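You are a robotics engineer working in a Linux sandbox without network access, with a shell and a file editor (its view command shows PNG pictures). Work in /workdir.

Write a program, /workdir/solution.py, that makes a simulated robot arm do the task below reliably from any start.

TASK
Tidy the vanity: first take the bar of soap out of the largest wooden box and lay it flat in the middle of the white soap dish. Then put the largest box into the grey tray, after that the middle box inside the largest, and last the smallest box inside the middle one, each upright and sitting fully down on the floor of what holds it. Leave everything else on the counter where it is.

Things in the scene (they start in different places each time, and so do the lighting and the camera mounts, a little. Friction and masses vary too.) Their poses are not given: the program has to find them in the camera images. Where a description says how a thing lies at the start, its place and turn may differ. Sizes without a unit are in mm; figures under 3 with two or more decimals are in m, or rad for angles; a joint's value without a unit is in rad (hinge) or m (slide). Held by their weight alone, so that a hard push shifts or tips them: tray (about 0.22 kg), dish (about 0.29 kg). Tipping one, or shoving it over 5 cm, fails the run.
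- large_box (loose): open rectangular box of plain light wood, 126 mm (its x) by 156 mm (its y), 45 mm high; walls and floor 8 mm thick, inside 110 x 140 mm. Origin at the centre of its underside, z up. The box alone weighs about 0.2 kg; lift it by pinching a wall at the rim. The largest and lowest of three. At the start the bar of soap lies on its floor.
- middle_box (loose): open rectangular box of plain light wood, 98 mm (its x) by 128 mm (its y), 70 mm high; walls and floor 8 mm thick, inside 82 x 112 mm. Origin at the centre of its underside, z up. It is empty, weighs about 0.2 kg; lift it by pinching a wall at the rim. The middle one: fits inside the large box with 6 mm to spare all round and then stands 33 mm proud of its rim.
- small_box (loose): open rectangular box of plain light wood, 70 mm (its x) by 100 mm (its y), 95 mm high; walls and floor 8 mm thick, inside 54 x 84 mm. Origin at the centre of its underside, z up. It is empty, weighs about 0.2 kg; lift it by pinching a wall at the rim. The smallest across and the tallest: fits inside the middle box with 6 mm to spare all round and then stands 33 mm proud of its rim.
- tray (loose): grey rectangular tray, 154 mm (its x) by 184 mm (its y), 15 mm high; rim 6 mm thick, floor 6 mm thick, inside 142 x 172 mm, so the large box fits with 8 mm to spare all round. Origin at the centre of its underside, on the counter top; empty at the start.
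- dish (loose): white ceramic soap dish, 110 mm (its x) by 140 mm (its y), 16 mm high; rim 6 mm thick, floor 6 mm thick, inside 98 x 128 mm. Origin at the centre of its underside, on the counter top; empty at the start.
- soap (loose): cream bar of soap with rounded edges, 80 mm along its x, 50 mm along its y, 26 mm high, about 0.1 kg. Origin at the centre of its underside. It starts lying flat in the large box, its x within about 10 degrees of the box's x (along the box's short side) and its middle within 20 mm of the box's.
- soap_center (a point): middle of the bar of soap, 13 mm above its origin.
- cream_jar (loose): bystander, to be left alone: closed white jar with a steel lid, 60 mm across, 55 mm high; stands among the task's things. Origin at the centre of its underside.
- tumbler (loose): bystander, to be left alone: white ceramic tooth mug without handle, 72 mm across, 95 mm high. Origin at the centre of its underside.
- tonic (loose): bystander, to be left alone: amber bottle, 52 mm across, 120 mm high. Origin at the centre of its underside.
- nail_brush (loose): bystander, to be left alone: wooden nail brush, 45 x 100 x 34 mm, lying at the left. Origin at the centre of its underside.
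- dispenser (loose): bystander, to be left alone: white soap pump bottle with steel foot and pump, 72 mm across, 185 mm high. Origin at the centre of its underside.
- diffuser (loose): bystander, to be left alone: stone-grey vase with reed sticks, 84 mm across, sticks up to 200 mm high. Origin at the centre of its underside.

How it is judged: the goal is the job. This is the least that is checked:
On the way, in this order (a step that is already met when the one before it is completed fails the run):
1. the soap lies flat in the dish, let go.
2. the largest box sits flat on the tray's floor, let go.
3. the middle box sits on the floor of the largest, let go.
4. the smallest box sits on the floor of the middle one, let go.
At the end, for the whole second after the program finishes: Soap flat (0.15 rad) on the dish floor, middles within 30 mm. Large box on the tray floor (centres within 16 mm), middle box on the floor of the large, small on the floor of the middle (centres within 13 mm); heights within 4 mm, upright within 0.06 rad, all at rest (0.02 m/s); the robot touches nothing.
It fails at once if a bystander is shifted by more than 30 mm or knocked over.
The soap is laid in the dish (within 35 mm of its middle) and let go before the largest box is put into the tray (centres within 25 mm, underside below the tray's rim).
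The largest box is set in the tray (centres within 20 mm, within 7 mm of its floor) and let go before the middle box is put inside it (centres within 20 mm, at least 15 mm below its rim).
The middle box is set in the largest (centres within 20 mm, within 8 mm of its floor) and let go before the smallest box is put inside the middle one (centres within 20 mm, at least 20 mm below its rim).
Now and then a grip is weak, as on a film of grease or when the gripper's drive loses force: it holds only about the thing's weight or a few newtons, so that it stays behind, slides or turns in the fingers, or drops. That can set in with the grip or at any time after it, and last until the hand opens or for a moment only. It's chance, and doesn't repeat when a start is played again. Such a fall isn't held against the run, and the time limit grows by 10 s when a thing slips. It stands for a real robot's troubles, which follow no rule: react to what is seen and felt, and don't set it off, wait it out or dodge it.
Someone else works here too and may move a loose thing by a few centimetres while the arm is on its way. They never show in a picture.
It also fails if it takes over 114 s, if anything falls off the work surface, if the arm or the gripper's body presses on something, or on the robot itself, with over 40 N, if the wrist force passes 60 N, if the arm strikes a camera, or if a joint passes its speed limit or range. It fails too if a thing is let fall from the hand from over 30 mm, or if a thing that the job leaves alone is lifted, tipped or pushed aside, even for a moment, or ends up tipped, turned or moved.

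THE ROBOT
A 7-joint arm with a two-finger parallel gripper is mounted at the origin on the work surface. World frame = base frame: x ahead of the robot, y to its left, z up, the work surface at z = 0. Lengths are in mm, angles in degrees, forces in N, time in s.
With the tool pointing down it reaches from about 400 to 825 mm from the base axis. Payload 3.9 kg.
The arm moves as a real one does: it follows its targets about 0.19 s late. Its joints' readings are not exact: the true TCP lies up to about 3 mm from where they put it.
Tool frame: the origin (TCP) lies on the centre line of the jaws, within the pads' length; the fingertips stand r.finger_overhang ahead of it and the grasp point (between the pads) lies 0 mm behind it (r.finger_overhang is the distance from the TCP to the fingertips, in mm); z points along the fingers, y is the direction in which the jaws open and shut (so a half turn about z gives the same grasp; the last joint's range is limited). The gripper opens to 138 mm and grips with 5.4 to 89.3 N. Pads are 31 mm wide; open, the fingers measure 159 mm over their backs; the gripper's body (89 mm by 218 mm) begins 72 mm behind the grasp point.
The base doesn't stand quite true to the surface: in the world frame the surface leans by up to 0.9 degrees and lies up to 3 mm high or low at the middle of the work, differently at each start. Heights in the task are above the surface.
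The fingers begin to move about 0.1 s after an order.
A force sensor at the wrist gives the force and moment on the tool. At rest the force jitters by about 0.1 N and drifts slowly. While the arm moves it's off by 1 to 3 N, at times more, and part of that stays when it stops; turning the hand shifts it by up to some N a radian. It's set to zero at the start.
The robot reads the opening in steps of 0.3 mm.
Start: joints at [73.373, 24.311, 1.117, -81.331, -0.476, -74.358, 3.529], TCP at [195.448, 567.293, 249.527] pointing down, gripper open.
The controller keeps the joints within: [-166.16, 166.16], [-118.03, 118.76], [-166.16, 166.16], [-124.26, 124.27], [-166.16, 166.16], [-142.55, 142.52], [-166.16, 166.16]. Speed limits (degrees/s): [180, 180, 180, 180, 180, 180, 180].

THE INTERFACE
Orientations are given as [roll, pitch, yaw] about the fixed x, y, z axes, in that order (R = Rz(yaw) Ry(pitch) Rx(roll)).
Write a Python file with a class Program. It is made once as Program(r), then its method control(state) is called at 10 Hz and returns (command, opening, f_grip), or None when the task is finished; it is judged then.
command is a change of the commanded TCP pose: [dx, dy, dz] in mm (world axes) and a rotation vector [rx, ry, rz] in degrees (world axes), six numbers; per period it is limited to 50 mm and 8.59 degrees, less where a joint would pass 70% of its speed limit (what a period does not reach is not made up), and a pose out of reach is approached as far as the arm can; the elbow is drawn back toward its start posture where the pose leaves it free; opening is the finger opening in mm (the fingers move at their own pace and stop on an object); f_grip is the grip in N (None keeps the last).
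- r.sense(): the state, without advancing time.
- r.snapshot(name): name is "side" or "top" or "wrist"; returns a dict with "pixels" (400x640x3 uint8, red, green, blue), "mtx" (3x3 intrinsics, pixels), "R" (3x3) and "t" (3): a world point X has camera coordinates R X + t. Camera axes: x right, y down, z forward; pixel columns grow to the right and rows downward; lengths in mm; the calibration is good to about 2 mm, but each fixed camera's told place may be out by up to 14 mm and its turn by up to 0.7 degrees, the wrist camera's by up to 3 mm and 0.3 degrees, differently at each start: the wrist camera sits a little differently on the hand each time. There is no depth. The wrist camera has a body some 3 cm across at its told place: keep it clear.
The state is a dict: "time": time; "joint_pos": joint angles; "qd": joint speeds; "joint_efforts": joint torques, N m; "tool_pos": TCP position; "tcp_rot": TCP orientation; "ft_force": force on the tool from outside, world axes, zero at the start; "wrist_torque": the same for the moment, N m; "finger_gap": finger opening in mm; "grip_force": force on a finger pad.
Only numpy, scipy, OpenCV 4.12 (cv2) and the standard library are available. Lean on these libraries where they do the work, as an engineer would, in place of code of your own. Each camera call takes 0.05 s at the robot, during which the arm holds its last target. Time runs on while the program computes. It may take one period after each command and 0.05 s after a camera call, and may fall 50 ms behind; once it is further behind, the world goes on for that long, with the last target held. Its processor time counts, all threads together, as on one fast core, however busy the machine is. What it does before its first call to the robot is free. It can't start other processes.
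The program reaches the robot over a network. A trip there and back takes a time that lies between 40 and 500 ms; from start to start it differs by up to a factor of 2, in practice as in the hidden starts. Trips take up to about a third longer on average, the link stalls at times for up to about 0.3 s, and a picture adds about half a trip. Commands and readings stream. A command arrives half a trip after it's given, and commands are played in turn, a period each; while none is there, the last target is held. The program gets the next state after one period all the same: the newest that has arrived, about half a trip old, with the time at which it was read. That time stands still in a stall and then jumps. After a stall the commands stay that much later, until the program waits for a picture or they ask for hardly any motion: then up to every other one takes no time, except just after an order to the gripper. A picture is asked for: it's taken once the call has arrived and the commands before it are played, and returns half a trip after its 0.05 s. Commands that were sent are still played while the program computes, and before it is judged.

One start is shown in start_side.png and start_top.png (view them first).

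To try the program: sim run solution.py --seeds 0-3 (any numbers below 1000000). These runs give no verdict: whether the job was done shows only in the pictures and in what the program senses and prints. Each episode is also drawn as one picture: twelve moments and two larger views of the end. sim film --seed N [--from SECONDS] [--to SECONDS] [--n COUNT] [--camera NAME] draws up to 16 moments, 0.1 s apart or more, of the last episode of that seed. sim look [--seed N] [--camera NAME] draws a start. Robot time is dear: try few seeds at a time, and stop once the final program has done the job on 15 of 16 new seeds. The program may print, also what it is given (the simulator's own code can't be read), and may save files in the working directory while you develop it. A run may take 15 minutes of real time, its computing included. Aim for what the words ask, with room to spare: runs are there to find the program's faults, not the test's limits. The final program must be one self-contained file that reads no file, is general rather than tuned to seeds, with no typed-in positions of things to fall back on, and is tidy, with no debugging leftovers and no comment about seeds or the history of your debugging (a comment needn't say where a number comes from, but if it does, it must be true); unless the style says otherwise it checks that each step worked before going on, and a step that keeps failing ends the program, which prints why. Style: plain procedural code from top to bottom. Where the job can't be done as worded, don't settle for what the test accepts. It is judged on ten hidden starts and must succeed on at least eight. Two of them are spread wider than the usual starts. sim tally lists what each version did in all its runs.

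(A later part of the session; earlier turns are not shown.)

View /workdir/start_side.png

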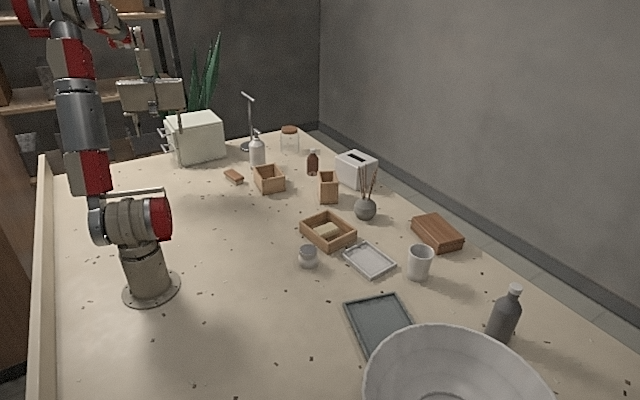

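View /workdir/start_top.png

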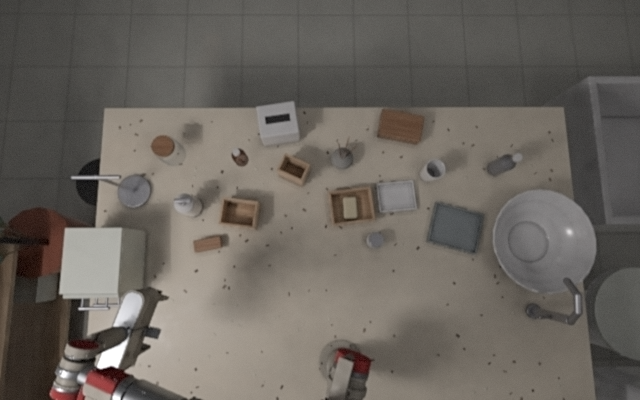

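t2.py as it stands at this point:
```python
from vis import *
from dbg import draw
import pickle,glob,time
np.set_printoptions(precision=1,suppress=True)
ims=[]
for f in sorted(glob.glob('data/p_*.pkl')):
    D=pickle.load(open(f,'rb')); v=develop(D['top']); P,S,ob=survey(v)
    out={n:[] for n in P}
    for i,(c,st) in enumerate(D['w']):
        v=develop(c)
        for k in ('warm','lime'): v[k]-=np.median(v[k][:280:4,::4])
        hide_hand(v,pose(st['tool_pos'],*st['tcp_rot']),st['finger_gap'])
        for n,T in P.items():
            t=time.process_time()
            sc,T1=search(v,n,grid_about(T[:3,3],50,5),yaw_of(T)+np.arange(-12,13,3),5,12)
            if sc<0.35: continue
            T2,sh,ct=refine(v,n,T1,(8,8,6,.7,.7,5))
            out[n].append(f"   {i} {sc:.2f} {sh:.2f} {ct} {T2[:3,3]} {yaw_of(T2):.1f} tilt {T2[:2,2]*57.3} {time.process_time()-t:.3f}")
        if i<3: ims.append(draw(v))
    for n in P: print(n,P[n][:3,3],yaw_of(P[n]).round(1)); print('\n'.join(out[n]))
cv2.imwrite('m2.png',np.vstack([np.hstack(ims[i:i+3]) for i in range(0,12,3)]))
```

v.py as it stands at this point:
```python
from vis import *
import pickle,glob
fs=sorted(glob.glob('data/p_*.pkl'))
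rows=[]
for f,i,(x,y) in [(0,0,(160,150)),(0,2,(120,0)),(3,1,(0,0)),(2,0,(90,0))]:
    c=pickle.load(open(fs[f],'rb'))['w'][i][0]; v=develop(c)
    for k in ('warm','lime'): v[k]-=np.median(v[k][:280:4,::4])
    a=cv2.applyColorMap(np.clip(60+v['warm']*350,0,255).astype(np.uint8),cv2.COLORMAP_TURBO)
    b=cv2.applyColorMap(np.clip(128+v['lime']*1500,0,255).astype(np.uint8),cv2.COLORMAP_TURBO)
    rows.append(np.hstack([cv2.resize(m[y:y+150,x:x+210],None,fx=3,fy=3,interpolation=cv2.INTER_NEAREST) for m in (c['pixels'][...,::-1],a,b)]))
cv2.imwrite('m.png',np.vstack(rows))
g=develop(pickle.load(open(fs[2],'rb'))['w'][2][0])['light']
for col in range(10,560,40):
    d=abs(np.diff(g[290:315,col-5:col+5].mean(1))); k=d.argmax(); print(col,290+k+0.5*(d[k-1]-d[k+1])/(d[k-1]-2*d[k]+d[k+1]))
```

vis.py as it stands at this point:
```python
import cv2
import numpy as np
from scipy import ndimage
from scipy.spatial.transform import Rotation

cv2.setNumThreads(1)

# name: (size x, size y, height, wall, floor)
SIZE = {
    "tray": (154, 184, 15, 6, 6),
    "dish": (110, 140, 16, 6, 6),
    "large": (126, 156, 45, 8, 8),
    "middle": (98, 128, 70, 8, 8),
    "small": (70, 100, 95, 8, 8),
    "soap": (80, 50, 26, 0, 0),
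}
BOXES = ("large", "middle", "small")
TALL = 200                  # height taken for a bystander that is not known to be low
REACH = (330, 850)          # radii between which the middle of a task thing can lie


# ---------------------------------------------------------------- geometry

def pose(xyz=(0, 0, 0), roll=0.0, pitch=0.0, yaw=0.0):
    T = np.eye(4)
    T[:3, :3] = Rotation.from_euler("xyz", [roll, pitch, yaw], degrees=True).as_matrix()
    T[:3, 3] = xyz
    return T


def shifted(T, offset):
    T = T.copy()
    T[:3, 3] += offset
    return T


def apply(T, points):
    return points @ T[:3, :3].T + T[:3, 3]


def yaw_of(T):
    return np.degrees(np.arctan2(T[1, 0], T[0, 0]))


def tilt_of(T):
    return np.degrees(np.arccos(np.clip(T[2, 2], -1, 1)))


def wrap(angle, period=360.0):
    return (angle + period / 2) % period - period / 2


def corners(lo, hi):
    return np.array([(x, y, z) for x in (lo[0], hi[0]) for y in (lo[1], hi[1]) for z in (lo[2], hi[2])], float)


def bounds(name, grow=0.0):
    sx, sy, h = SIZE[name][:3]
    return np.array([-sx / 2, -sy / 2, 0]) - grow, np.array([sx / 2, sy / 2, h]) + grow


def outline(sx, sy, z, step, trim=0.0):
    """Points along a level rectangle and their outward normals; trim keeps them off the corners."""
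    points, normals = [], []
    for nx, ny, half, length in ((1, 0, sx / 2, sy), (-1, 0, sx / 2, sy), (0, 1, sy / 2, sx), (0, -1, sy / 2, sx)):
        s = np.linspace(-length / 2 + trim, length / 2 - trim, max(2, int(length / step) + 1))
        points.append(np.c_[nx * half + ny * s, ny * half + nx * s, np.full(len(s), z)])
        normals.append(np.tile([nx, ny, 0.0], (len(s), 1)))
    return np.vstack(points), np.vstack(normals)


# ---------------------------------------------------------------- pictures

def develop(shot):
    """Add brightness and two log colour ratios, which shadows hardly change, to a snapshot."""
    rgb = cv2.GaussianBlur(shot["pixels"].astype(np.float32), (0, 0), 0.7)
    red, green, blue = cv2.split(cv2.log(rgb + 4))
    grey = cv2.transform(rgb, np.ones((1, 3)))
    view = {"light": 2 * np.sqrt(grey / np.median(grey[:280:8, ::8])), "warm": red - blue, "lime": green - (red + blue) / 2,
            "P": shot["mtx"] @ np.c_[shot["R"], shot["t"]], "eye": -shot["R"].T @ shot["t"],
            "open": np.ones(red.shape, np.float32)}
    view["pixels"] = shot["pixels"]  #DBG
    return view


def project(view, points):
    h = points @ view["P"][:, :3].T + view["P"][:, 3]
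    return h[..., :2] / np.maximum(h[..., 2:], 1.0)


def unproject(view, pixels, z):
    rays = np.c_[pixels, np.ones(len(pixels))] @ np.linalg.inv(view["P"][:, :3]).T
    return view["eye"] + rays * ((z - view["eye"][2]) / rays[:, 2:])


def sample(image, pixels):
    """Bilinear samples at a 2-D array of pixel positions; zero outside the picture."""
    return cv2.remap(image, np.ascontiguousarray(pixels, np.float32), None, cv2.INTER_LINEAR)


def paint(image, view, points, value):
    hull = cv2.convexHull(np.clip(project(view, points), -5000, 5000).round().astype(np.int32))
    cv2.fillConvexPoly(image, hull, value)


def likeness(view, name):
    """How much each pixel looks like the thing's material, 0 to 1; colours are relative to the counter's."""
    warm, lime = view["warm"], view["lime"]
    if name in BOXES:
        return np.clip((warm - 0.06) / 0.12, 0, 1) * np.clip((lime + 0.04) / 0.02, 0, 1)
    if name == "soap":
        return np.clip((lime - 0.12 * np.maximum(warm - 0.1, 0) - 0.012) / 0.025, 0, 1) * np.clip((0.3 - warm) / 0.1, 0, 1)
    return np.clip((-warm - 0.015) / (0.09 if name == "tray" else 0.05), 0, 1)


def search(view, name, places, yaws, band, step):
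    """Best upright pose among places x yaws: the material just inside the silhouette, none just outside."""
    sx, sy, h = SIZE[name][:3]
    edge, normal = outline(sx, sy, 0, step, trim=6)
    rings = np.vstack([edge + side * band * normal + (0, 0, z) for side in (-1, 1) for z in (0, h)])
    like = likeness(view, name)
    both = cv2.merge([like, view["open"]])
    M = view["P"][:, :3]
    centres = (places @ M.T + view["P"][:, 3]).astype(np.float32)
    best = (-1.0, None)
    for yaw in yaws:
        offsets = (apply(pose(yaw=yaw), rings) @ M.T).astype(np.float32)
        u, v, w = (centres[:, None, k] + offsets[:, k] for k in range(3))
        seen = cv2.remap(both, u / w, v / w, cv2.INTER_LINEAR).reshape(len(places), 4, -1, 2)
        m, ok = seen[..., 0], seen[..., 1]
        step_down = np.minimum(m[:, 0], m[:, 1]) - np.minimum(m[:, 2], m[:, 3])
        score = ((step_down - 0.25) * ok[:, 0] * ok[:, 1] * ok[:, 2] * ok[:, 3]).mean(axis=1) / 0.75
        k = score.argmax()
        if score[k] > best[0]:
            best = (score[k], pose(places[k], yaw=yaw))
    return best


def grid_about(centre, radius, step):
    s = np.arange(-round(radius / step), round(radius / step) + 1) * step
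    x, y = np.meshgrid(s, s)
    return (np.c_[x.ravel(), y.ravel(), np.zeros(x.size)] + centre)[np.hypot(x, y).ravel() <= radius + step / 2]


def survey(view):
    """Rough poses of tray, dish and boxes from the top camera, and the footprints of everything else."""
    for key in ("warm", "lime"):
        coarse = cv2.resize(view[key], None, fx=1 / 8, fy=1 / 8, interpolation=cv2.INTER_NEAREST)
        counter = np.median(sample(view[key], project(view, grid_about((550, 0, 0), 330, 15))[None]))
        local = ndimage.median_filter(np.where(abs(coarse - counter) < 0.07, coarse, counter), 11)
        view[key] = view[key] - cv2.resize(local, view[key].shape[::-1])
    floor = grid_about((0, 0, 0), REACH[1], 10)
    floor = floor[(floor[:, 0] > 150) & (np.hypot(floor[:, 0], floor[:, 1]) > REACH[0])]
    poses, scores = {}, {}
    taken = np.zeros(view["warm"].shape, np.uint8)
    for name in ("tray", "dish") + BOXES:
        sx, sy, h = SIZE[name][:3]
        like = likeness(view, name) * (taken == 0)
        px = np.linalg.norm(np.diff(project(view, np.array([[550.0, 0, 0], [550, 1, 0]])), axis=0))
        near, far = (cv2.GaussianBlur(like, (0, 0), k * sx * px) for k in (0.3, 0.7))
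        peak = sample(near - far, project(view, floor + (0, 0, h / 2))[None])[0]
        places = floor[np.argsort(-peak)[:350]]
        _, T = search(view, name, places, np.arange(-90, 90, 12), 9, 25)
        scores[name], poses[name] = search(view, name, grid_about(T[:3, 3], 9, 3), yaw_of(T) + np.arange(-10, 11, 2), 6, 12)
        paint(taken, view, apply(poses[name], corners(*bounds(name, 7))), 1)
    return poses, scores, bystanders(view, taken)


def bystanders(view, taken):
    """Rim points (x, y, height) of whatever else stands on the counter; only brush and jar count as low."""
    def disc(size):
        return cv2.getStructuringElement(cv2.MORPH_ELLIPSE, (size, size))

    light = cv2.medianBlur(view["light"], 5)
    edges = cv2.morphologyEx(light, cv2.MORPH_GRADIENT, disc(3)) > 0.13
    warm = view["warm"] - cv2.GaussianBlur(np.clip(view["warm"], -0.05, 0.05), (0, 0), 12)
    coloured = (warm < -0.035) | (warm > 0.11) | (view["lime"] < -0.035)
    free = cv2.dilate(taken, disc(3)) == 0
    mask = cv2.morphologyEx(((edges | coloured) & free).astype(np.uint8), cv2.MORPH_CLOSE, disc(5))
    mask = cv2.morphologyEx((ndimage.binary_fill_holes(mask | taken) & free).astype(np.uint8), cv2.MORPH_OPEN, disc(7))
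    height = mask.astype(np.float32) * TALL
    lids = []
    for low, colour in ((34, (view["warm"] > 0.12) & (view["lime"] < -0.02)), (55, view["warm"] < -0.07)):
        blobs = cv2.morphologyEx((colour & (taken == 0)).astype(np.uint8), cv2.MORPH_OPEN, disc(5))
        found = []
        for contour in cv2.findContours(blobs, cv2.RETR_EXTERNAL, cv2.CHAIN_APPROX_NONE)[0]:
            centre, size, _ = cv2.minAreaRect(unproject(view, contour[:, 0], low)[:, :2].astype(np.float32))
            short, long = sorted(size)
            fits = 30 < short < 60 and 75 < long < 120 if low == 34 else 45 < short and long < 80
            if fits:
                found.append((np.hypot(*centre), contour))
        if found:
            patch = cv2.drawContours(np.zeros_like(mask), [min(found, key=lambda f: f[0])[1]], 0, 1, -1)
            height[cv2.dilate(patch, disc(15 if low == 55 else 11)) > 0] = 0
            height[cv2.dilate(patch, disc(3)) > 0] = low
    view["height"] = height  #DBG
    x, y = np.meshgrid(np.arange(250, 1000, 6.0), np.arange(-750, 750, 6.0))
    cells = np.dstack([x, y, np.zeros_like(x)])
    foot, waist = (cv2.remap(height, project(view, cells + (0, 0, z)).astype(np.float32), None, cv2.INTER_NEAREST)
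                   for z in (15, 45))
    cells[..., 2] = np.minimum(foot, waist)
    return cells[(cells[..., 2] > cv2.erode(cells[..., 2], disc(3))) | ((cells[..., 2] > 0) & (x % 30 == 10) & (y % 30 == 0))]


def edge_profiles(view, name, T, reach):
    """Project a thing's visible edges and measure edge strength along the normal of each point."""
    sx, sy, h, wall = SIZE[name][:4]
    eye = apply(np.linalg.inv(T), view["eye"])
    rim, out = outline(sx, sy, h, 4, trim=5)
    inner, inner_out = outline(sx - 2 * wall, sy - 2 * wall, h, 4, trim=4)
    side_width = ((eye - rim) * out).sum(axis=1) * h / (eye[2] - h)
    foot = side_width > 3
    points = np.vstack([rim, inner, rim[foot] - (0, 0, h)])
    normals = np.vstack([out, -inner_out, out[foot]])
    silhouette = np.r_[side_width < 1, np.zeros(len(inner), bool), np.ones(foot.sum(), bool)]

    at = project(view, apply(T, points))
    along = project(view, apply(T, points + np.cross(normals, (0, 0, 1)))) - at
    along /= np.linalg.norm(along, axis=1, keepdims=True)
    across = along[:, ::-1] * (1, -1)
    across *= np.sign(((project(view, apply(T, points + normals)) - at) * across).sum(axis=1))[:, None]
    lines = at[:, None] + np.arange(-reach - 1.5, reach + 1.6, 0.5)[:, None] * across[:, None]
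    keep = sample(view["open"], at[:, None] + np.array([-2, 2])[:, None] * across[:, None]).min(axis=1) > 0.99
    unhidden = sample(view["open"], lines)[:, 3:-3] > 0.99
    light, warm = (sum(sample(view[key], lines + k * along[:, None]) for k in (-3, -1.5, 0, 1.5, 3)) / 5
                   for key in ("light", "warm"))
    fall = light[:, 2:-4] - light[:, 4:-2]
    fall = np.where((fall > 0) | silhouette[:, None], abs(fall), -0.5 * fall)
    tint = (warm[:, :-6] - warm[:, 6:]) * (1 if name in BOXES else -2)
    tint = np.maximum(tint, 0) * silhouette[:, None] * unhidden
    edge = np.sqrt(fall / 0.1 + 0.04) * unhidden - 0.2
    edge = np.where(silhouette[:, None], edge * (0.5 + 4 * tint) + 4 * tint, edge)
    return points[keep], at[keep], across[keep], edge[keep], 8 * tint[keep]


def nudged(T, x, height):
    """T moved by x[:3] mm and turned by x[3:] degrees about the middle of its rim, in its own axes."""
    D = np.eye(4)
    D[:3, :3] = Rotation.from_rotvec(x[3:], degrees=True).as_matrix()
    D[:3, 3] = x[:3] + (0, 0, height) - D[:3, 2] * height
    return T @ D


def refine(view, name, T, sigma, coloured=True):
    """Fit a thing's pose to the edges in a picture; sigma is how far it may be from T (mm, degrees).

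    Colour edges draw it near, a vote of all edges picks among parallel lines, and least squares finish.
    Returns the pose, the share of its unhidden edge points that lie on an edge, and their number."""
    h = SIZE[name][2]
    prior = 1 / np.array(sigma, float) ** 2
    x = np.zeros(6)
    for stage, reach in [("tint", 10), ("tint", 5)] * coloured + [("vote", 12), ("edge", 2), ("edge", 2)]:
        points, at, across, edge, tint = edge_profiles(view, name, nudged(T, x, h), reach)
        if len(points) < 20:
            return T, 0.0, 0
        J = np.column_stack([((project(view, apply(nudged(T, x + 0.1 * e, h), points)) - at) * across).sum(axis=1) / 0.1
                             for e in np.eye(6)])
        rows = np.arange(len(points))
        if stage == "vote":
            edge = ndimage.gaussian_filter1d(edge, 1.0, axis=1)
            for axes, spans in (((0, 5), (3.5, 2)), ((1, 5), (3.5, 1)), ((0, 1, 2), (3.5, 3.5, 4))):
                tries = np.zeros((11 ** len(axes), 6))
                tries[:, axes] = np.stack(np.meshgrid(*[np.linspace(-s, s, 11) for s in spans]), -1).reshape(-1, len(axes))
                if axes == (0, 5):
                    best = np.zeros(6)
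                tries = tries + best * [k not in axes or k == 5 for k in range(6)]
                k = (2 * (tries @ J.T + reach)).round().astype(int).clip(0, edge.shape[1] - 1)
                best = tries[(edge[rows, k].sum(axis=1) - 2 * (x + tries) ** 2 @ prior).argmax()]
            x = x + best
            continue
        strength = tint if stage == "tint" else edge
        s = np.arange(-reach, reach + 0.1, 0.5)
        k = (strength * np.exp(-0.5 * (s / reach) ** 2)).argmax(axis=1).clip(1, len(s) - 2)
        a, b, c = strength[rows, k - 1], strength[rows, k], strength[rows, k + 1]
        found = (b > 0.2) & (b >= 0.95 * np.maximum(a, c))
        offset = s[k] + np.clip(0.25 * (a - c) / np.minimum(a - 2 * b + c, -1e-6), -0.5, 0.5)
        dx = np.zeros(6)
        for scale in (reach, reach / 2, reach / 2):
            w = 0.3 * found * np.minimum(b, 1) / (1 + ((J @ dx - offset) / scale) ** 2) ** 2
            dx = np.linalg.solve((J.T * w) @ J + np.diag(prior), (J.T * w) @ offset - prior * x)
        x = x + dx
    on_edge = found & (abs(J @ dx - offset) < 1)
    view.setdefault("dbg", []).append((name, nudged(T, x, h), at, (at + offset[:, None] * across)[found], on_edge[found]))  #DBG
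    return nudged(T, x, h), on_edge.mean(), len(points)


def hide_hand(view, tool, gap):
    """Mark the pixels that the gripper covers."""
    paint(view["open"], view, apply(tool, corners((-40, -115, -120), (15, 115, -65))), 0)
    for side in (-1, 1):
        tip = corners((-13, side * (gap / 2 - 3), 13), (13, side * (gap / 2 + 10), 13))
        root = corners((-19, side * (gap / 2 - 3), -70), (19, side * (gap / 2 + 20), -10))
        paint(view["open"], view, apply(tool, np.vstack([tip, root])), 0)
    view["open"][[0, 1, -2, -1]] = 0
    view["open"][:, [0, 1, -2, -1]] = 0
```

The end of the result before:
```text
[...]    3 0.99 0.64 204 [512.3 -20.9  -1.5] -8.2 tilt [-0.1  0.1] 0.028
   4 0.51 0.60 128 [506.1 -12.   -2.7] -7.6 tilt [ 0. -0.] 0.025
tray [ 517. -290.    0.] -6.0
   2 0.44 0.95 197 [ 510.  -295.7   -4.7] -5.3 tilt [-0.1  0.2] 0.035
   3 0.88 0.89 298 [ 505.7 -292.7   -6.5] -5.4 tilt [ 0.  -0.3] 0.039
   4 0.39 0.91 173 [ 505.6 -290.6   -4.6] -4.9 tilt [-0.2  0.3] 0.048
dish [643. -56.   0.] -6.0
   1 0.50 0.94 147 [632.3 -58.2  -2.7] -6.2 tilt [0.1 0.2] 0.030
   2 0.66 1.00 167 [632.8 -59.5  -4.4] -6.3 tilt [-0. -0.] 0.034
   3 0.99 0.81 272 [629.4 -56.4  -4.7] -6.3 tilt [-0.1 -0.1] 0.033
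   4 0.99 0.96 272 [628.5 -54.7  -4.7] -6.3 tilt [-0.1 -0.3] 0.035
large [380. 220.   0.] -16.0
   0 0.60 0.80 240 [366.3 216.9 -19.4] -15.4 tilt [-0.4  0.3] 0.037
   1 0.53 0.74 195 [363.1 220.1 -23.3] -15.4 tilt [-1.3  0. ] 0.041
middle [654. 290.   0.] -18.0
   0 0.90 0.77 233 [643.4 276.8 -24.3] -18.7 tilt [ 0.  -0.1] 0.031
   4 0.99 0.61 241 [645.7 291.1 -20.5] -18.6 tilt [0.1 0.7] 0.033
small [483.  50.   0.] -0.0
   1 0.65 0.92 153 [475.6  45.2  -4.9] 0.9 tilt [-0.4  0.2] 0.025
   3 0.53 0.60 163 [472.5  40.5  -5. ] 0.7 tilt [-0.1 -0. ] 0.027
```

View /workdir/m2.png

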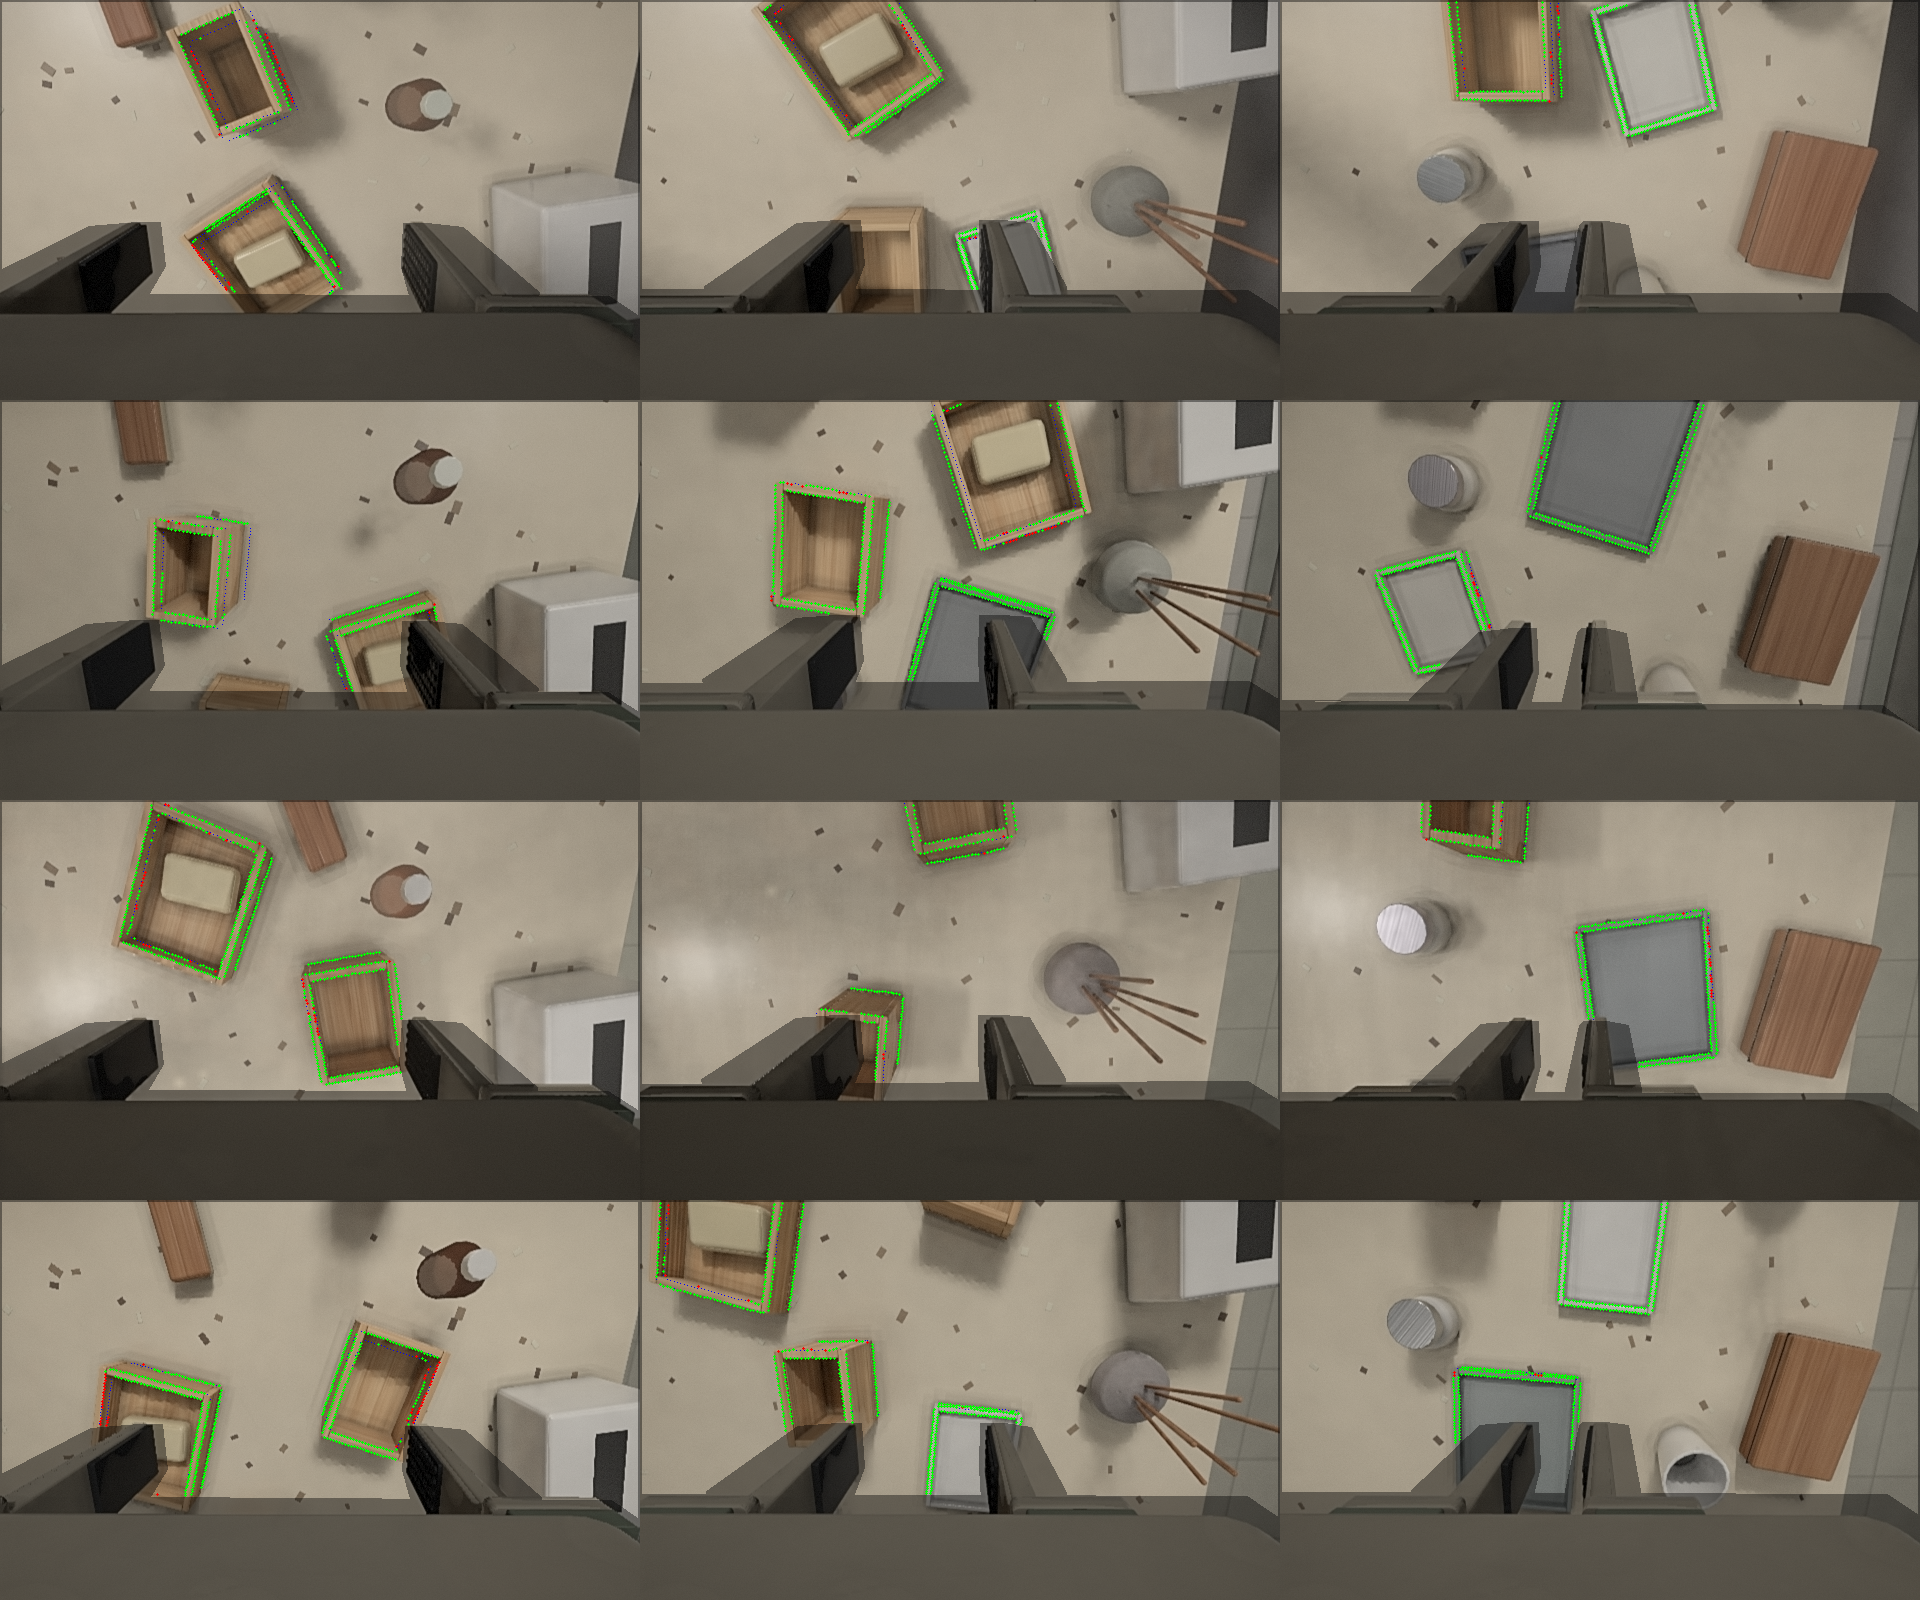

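```bash
cd /workdir; python3 - <<'E'
s=open('vis.py').read()
s=s.replace('''    tint = (warm[:, :-6] - warm[:, 6:]) * (1 if name in BOXES else -2)
''','''    warm = np.clip(warm, 0, 0.22) if name in BOXES else np.clip(-2 * warm, -0.05, 0.4)
    tint = warm[:, :-6] - warm[:, 6:]
''')
a=s.index("            for axes, spans in"); b=s.index("            continue\n        strength")
s=s[:a]+'''            k = (2 * (VOTES @ J.T + reach)).round().astype(int).clip(0, edge.shape[1] - 1)
            x = x + VOTES[(edge[rows, k].sum(axis=1) - 2 * (x + VOTES) ** 2 @ prior).argmax()]
'''+s[b:]
s=s.replace("TALL = 200","VOTES = np.mgrid[-4:4:11j, -4:4:11j, -4:4:5j, 0:1, 0:1, -1.2:1.2:3j].reshape(6, -1).T   # pose offsets put to the vote\nTALL = 200")
open('vis.py','w').write(s)
E
OMP_NUM_THREADS=1 python3 t2.py
```

View /workdir/m2.png

```text
tray [ 520. -356.    0.] 8.0
   3 1.00 0.89 332 [ 530.2 -375.6   -0.2] 8.9 tilt [0.1 0.2] 0.039
dish [670. -53.   0.] 16.0
   1 0.36 0.97 89 [683.4 -81.9  -1.2] 16.5 tilt [ 0. -0.] 0.021
   2 0.75 1.00 195 [681.2 -78.6  -3.5] 16.0 tilt [0.1 0. ] 0.028
   3 0.84 1.00 223 [681.6 -72.8  -2.8] 16.0 tilt [ 0.3 -0. ] 0.035
   4 0.83 0.89 241 [682.2 -70.6  -3.2] 16.1 tilt [ 0.2 -0.2] 0.036
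large [500. 214.   0.] 32.0
   0 0.64 0.70 257 [507.2 195.3  -0. ] 32.5 tilt [-0.   0.1] 0.028
   1 0.60 0.96 213 [507.5 194.8   1.1] 32.4 tilt [ 0.1 -0.1] 0.029
   4 0.88 0.90 298 [508.  200.5   0.2] 32.5 tilt [0.1 0.4] 0.040
middle [513. -33.   0.] -0.0
   2 0.55 0.92 162 [522.  -55.5  -1.9] -0.3 tilt [-0.1 -0. ] 0.027
   3 0.80 0.83 249 [523.2 -51.1   0.2] -0.1 tilt [-0.5  0.4] 0.033
   4 0.66 0.95 213 [523.2 -48.2  -0.8] -0.0 tilt [-0.1 -0.1] 0.034
small [484. 423.   0.] 22.0
   0 0.78 0.99 202 [493.1 405.2  -2.7] 21.2 tilt [0.2 0.1] 0.021
tray [634. -77.   0.] -18.0
   1 0.47 1.00 199 [635.6 -65.3  -1.7] -17.2 tilt [0.  0.2] 0.032
   2 0.67 1.00 224 [635.8 -66.1  -1.4] -17.1 tilt [-0. -0.] 0.038
   3 0.92 1.00 332 [635.9 -64.3  -1.2] -17.1 tilt [-0.5  0.2] 0.035
   4 0.98 1.00 371 [635.7 -62.   -4.5] -17.2 tilt [-0.6 -0.5] 0.042
dish [ 413. -263.    0.] 14.0
   2 0.50 0.94 217 [ 415.  -252.8   -6.8] 13.5 tilt [-0.5 -0. ] 0.024
large [674. 163.   0.] 18.0
   0 0.40 0.81 144 [674.4 178.9   1.9] 17.3 tilt [-0.1  0.2] 0.025
   1 0.59 0.87 190 [675.6 177.3   3. ] 17.7 tilt [-0.   0.1] 0.031
   4 0.75 0.79 219 [676.5 179.6   1.2] 17.9 tilt [-0.1  0.1] 0.035
middle [473.  73.   0.] -10.0
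   1 0.90 0.95 240 [477.2  85.6  -4.2] -9.4 tilt [-0.7  0.1] 0.029
   3 0.39 0.98 171 [477.5  84.8  -2.1] -9.3 tilt [-0.6  0.3] 0.027
   4 0.52 0.98 171 [477.2  88.6  -4.1] -9.3 tilt [-0.8  0.1] 0.021
small [443. 297.   0.] -8.0
   0 0.90 0.92 201 [446.4 310.7  -2.8] -8.8 tilt [-0.7 -0.3] 0.019
tray [ 660. -227.    0.] 6.0
   2 0.79 0.89 273 [ 677.6 -231.1   -0.3] 7.3 tilt [0.  0.1] 0.038
   3 0.66 0.94 235 [ 677.7 -229.3   -0.3] 7.3 tilt [ 0. -0.] 0.039
dish [ 404. -413.    0.] -0.0
   3 0.57 0.78 198 [ 411.  -425.5   -9.5] 0.3 tilt [ 0.1 -0.4] 0.031
large [430. 384.   0.] -22.0
   0 0.94 0.95 307 [437.4 384.7  -0.6] -21.7 tilt [-0. -0.] 0.035
middle [606. 250.   0.] 8.0
   0 0.86 0.97 218 [616.4 251.3  -0.7] 9.6 tilt [ 0.1 -0.4] 0.023
   1 0.40 0.93 104 [616.6 247.9   0.1] 9.5 tilt [-0.1  0.5] 0.033
   4 0.98 0.98 241 [616.8 251.   -0.5] 9.6 tilt [-0.   0.1] 0.030
small [493. -17.   0.] -10.0
   1 0.40 0.89 100 [505.5 -20.5   0.2] -7.8 tilt [ 0.1 -0.1] 0.024
   2 0.41 0.96 96 [504.5 -22.8  -1.4] -8.1 tilt [0.2 0.6] 0.028
   3 0.99 0.97 204 [504.8 -20.5  -0.8] -8.1 tilt [-0.   0.3] 0.027
   4 0.51 0.88 130 [505.9 -17.8   0.3] -7.6 tilt [ 0.1 -0.2] 0.024
tray [ 517. -290.    0.] -6.0
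   2 0.44 0.95 198 [ 509.9 -295.7   -4.8] -5.3 tilt [-0.1  0.2] 0.034
   3 0.88 0.86 298 [ 505.8 -292.7   -6.5] -5.4 tilt [ 0.  -0.3] 0.033
   4 0.39 0.94 173 [ 505.6 -290.7   -4.6] -4.9 tilt [-0.2  0.3] 0.046
dish [643. -56.   0.] -6.0
   1 0.50 0.94 147 [632.3 -58.2  -2.7] -6.2 tilt [0.1 0.2] 0.028
   2 0.66 1.00 167 [632.8 -59.5  -4.4] -6.3 tilt [-0. -0.] 0.032
   3 0.99 0.74 272 [629.4 -56.   -5.1] -6.3 tilt [-0.1  0. ] 0.024
   4 0.99 0.94 272 [628.5 -54.7  -4.7] -6.3 tilt [-0.1 -0.3] 0.028
large [380. 220.   0.] -16.0
   0 0.60 0.93 235 [372.2 222.5  -2.2] -15.6 tilt [-0.2 -0.5] 0.036
   1 0.53 0.83 187 [372.4 220.7  -4. ] -15.5 tilt [-0.1 -0.2] 0.039
middle [654. 290.   0.] -18.0
   0 0.90 0.93 228 [643.8 285.8  -0.3] -18.7 tilt [ 0.1 -0.1] 0.029
   4 0.99 0.95 241 [641.4 287.2   0.6] -18.5 tilt [0.  0.4] 0.027
small [483.  50.   0.] -0.0
   1 0.65 0.93 152 [476.2  45.3  -3.9] 0.9 tilt [-0.5  0.2] 0.024
   3 0.53 0.93 153 [473.6  46.3  -2.7] 0.6 tilt [-0.3  0. ] 0.020
```

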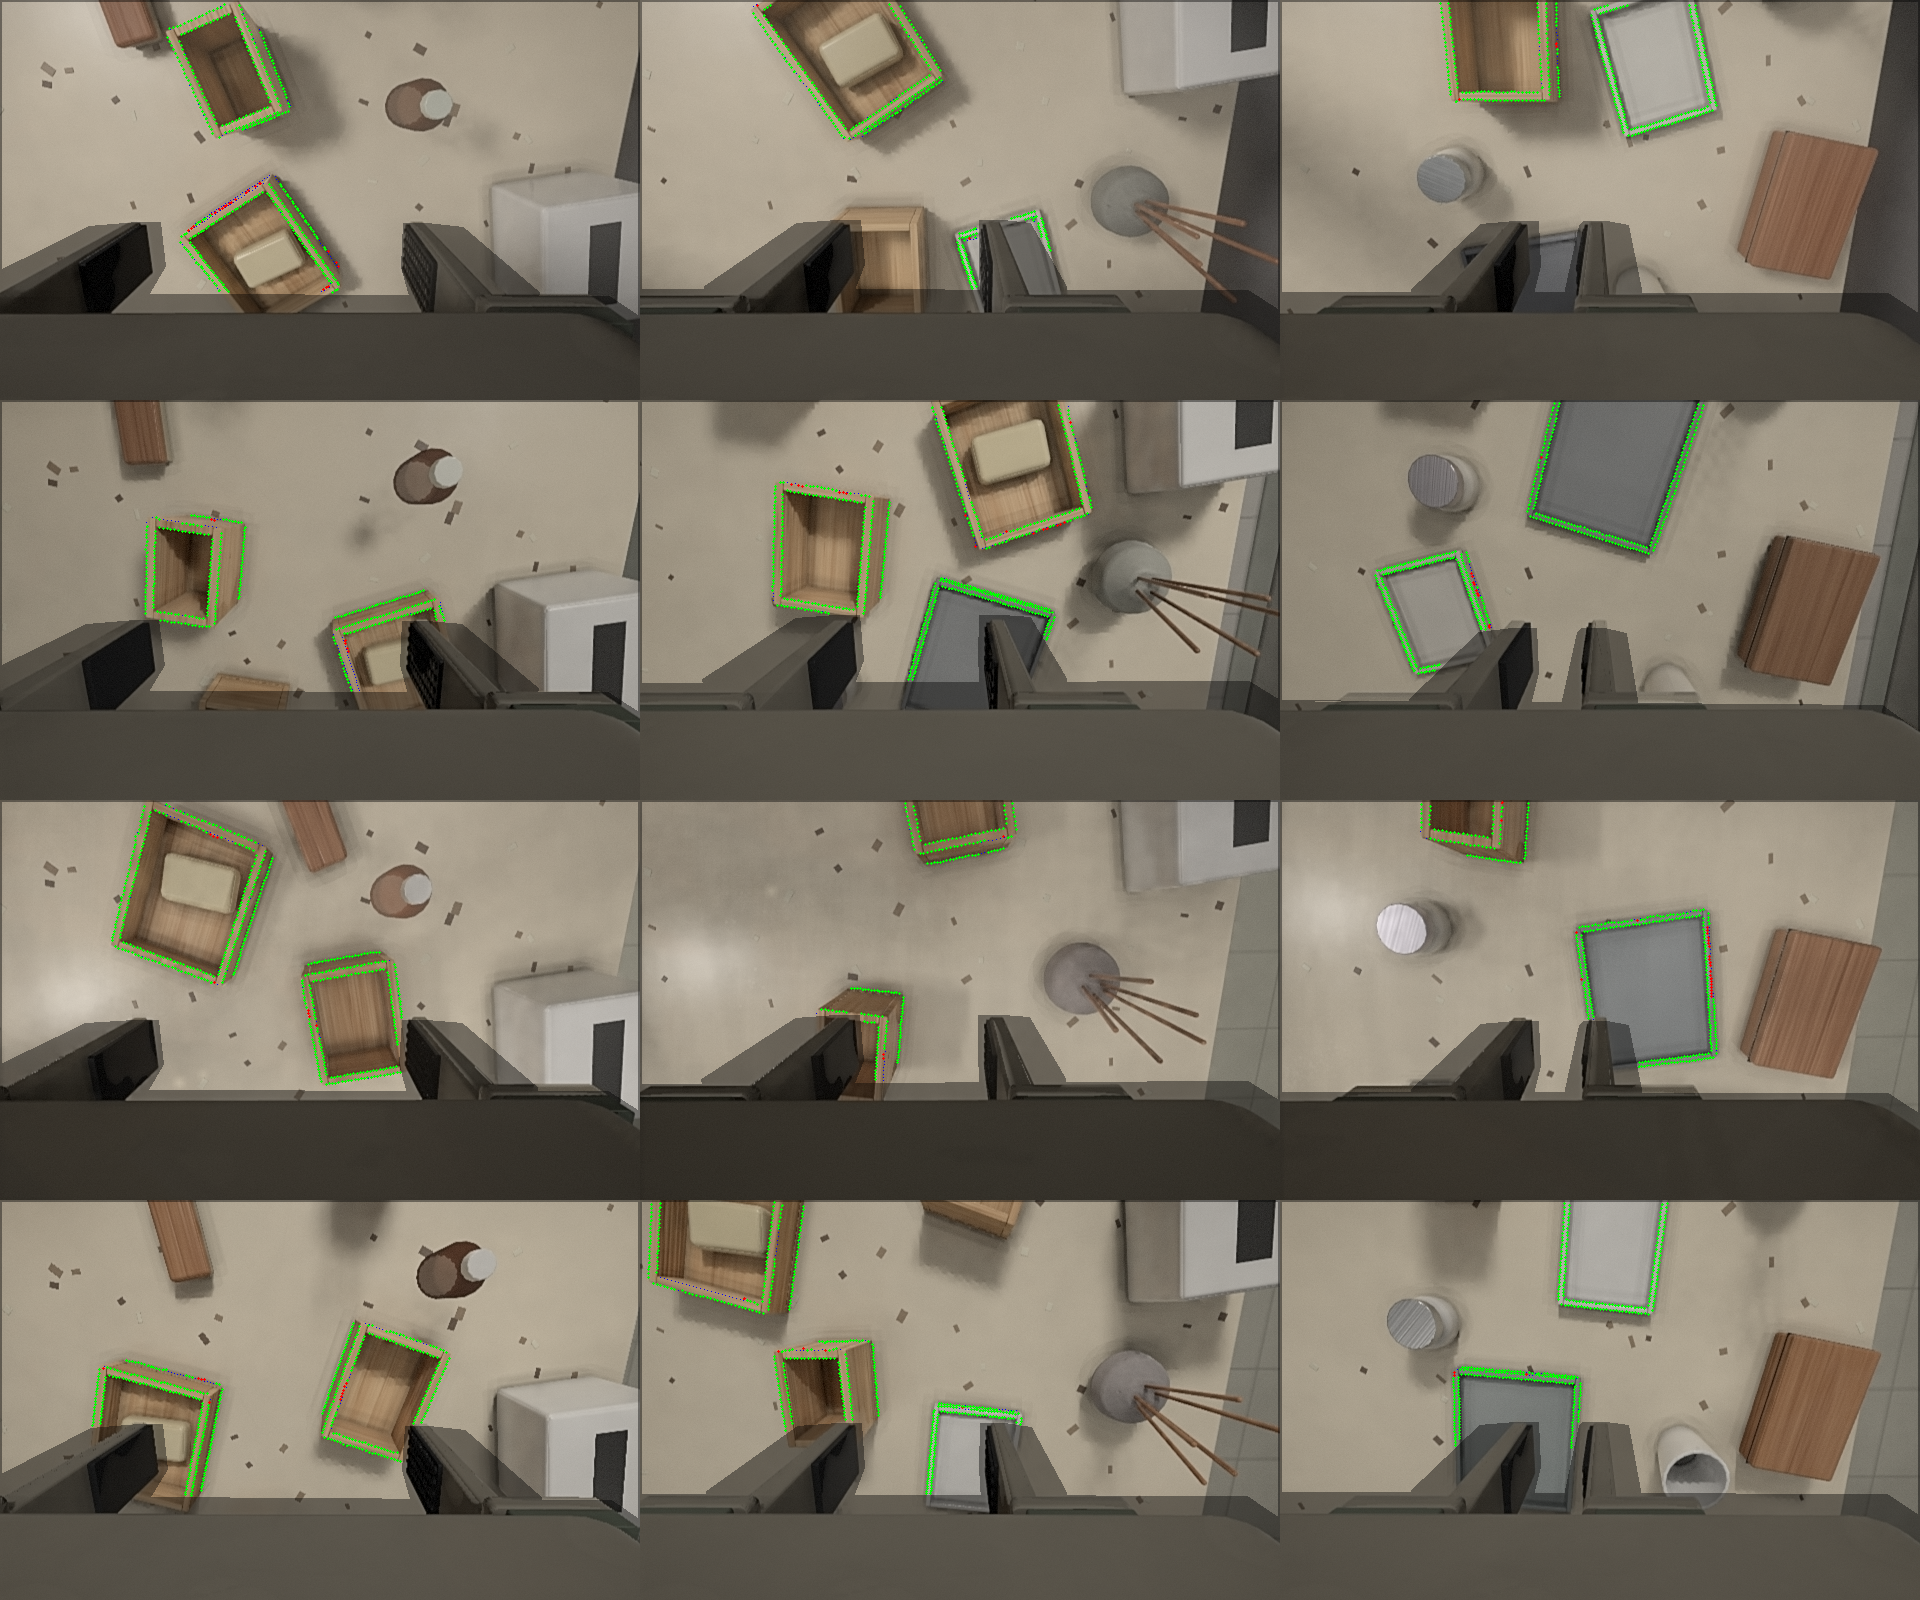

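```bash
cd /workdir; cat > v.py <<'E'
import pickle,glob,numpy as np
from scipy.optimize import least_squares
from scipy.spatial.transform import Rotation as R
D=pickle.load(open(sorted(glob.glob('data/p_*.pkl'))[0],'rb'))
Q=np.array([s['joint_pos'] for _,_,s in D['log']]);P=np.array([s['tool_pos'] for _,_,s in D['log']])
def fk(q,p):
    r=R.identity();x=np.array([0,0,p[0]])
    for ax,a,l in zip('zyzyzyz',q*[1,1,1,-1,1,-1,1],[(0,0,0),(0,0,0),(p[4],0,p[1]),(p[5],0,0),(0,0,p[2]),(0,0,0),(0,0,p[3])]):
        r=r*R.from_euler(ax,a,degrees=True); x=x+r.apply(l)
    return x
s=least_squares(lambda p:np.concatenate([fk(q,p)-x for q,x in zip(Q[::3],P[::3])]),[400,500,400,300,0,0]); print(s.x,abs(s.fun).max())
s=least_squares(lambda p:np.concatenate([fk(q,np.r_[p,0,0])-x for q,x in zip(Q[::3],P[::3])]),[400,500,400,300]); print(s.x,abs(s.fun).max())
E
python3 v.py
```

```text
[ 247.18260963  328.95777271  480.63289255 -151.89025142   76.85072389
  297.71825858] 36.777022323444555
[243.42808609 246.78335393 514.06220361  83.35931736] 33.27449587965461
```

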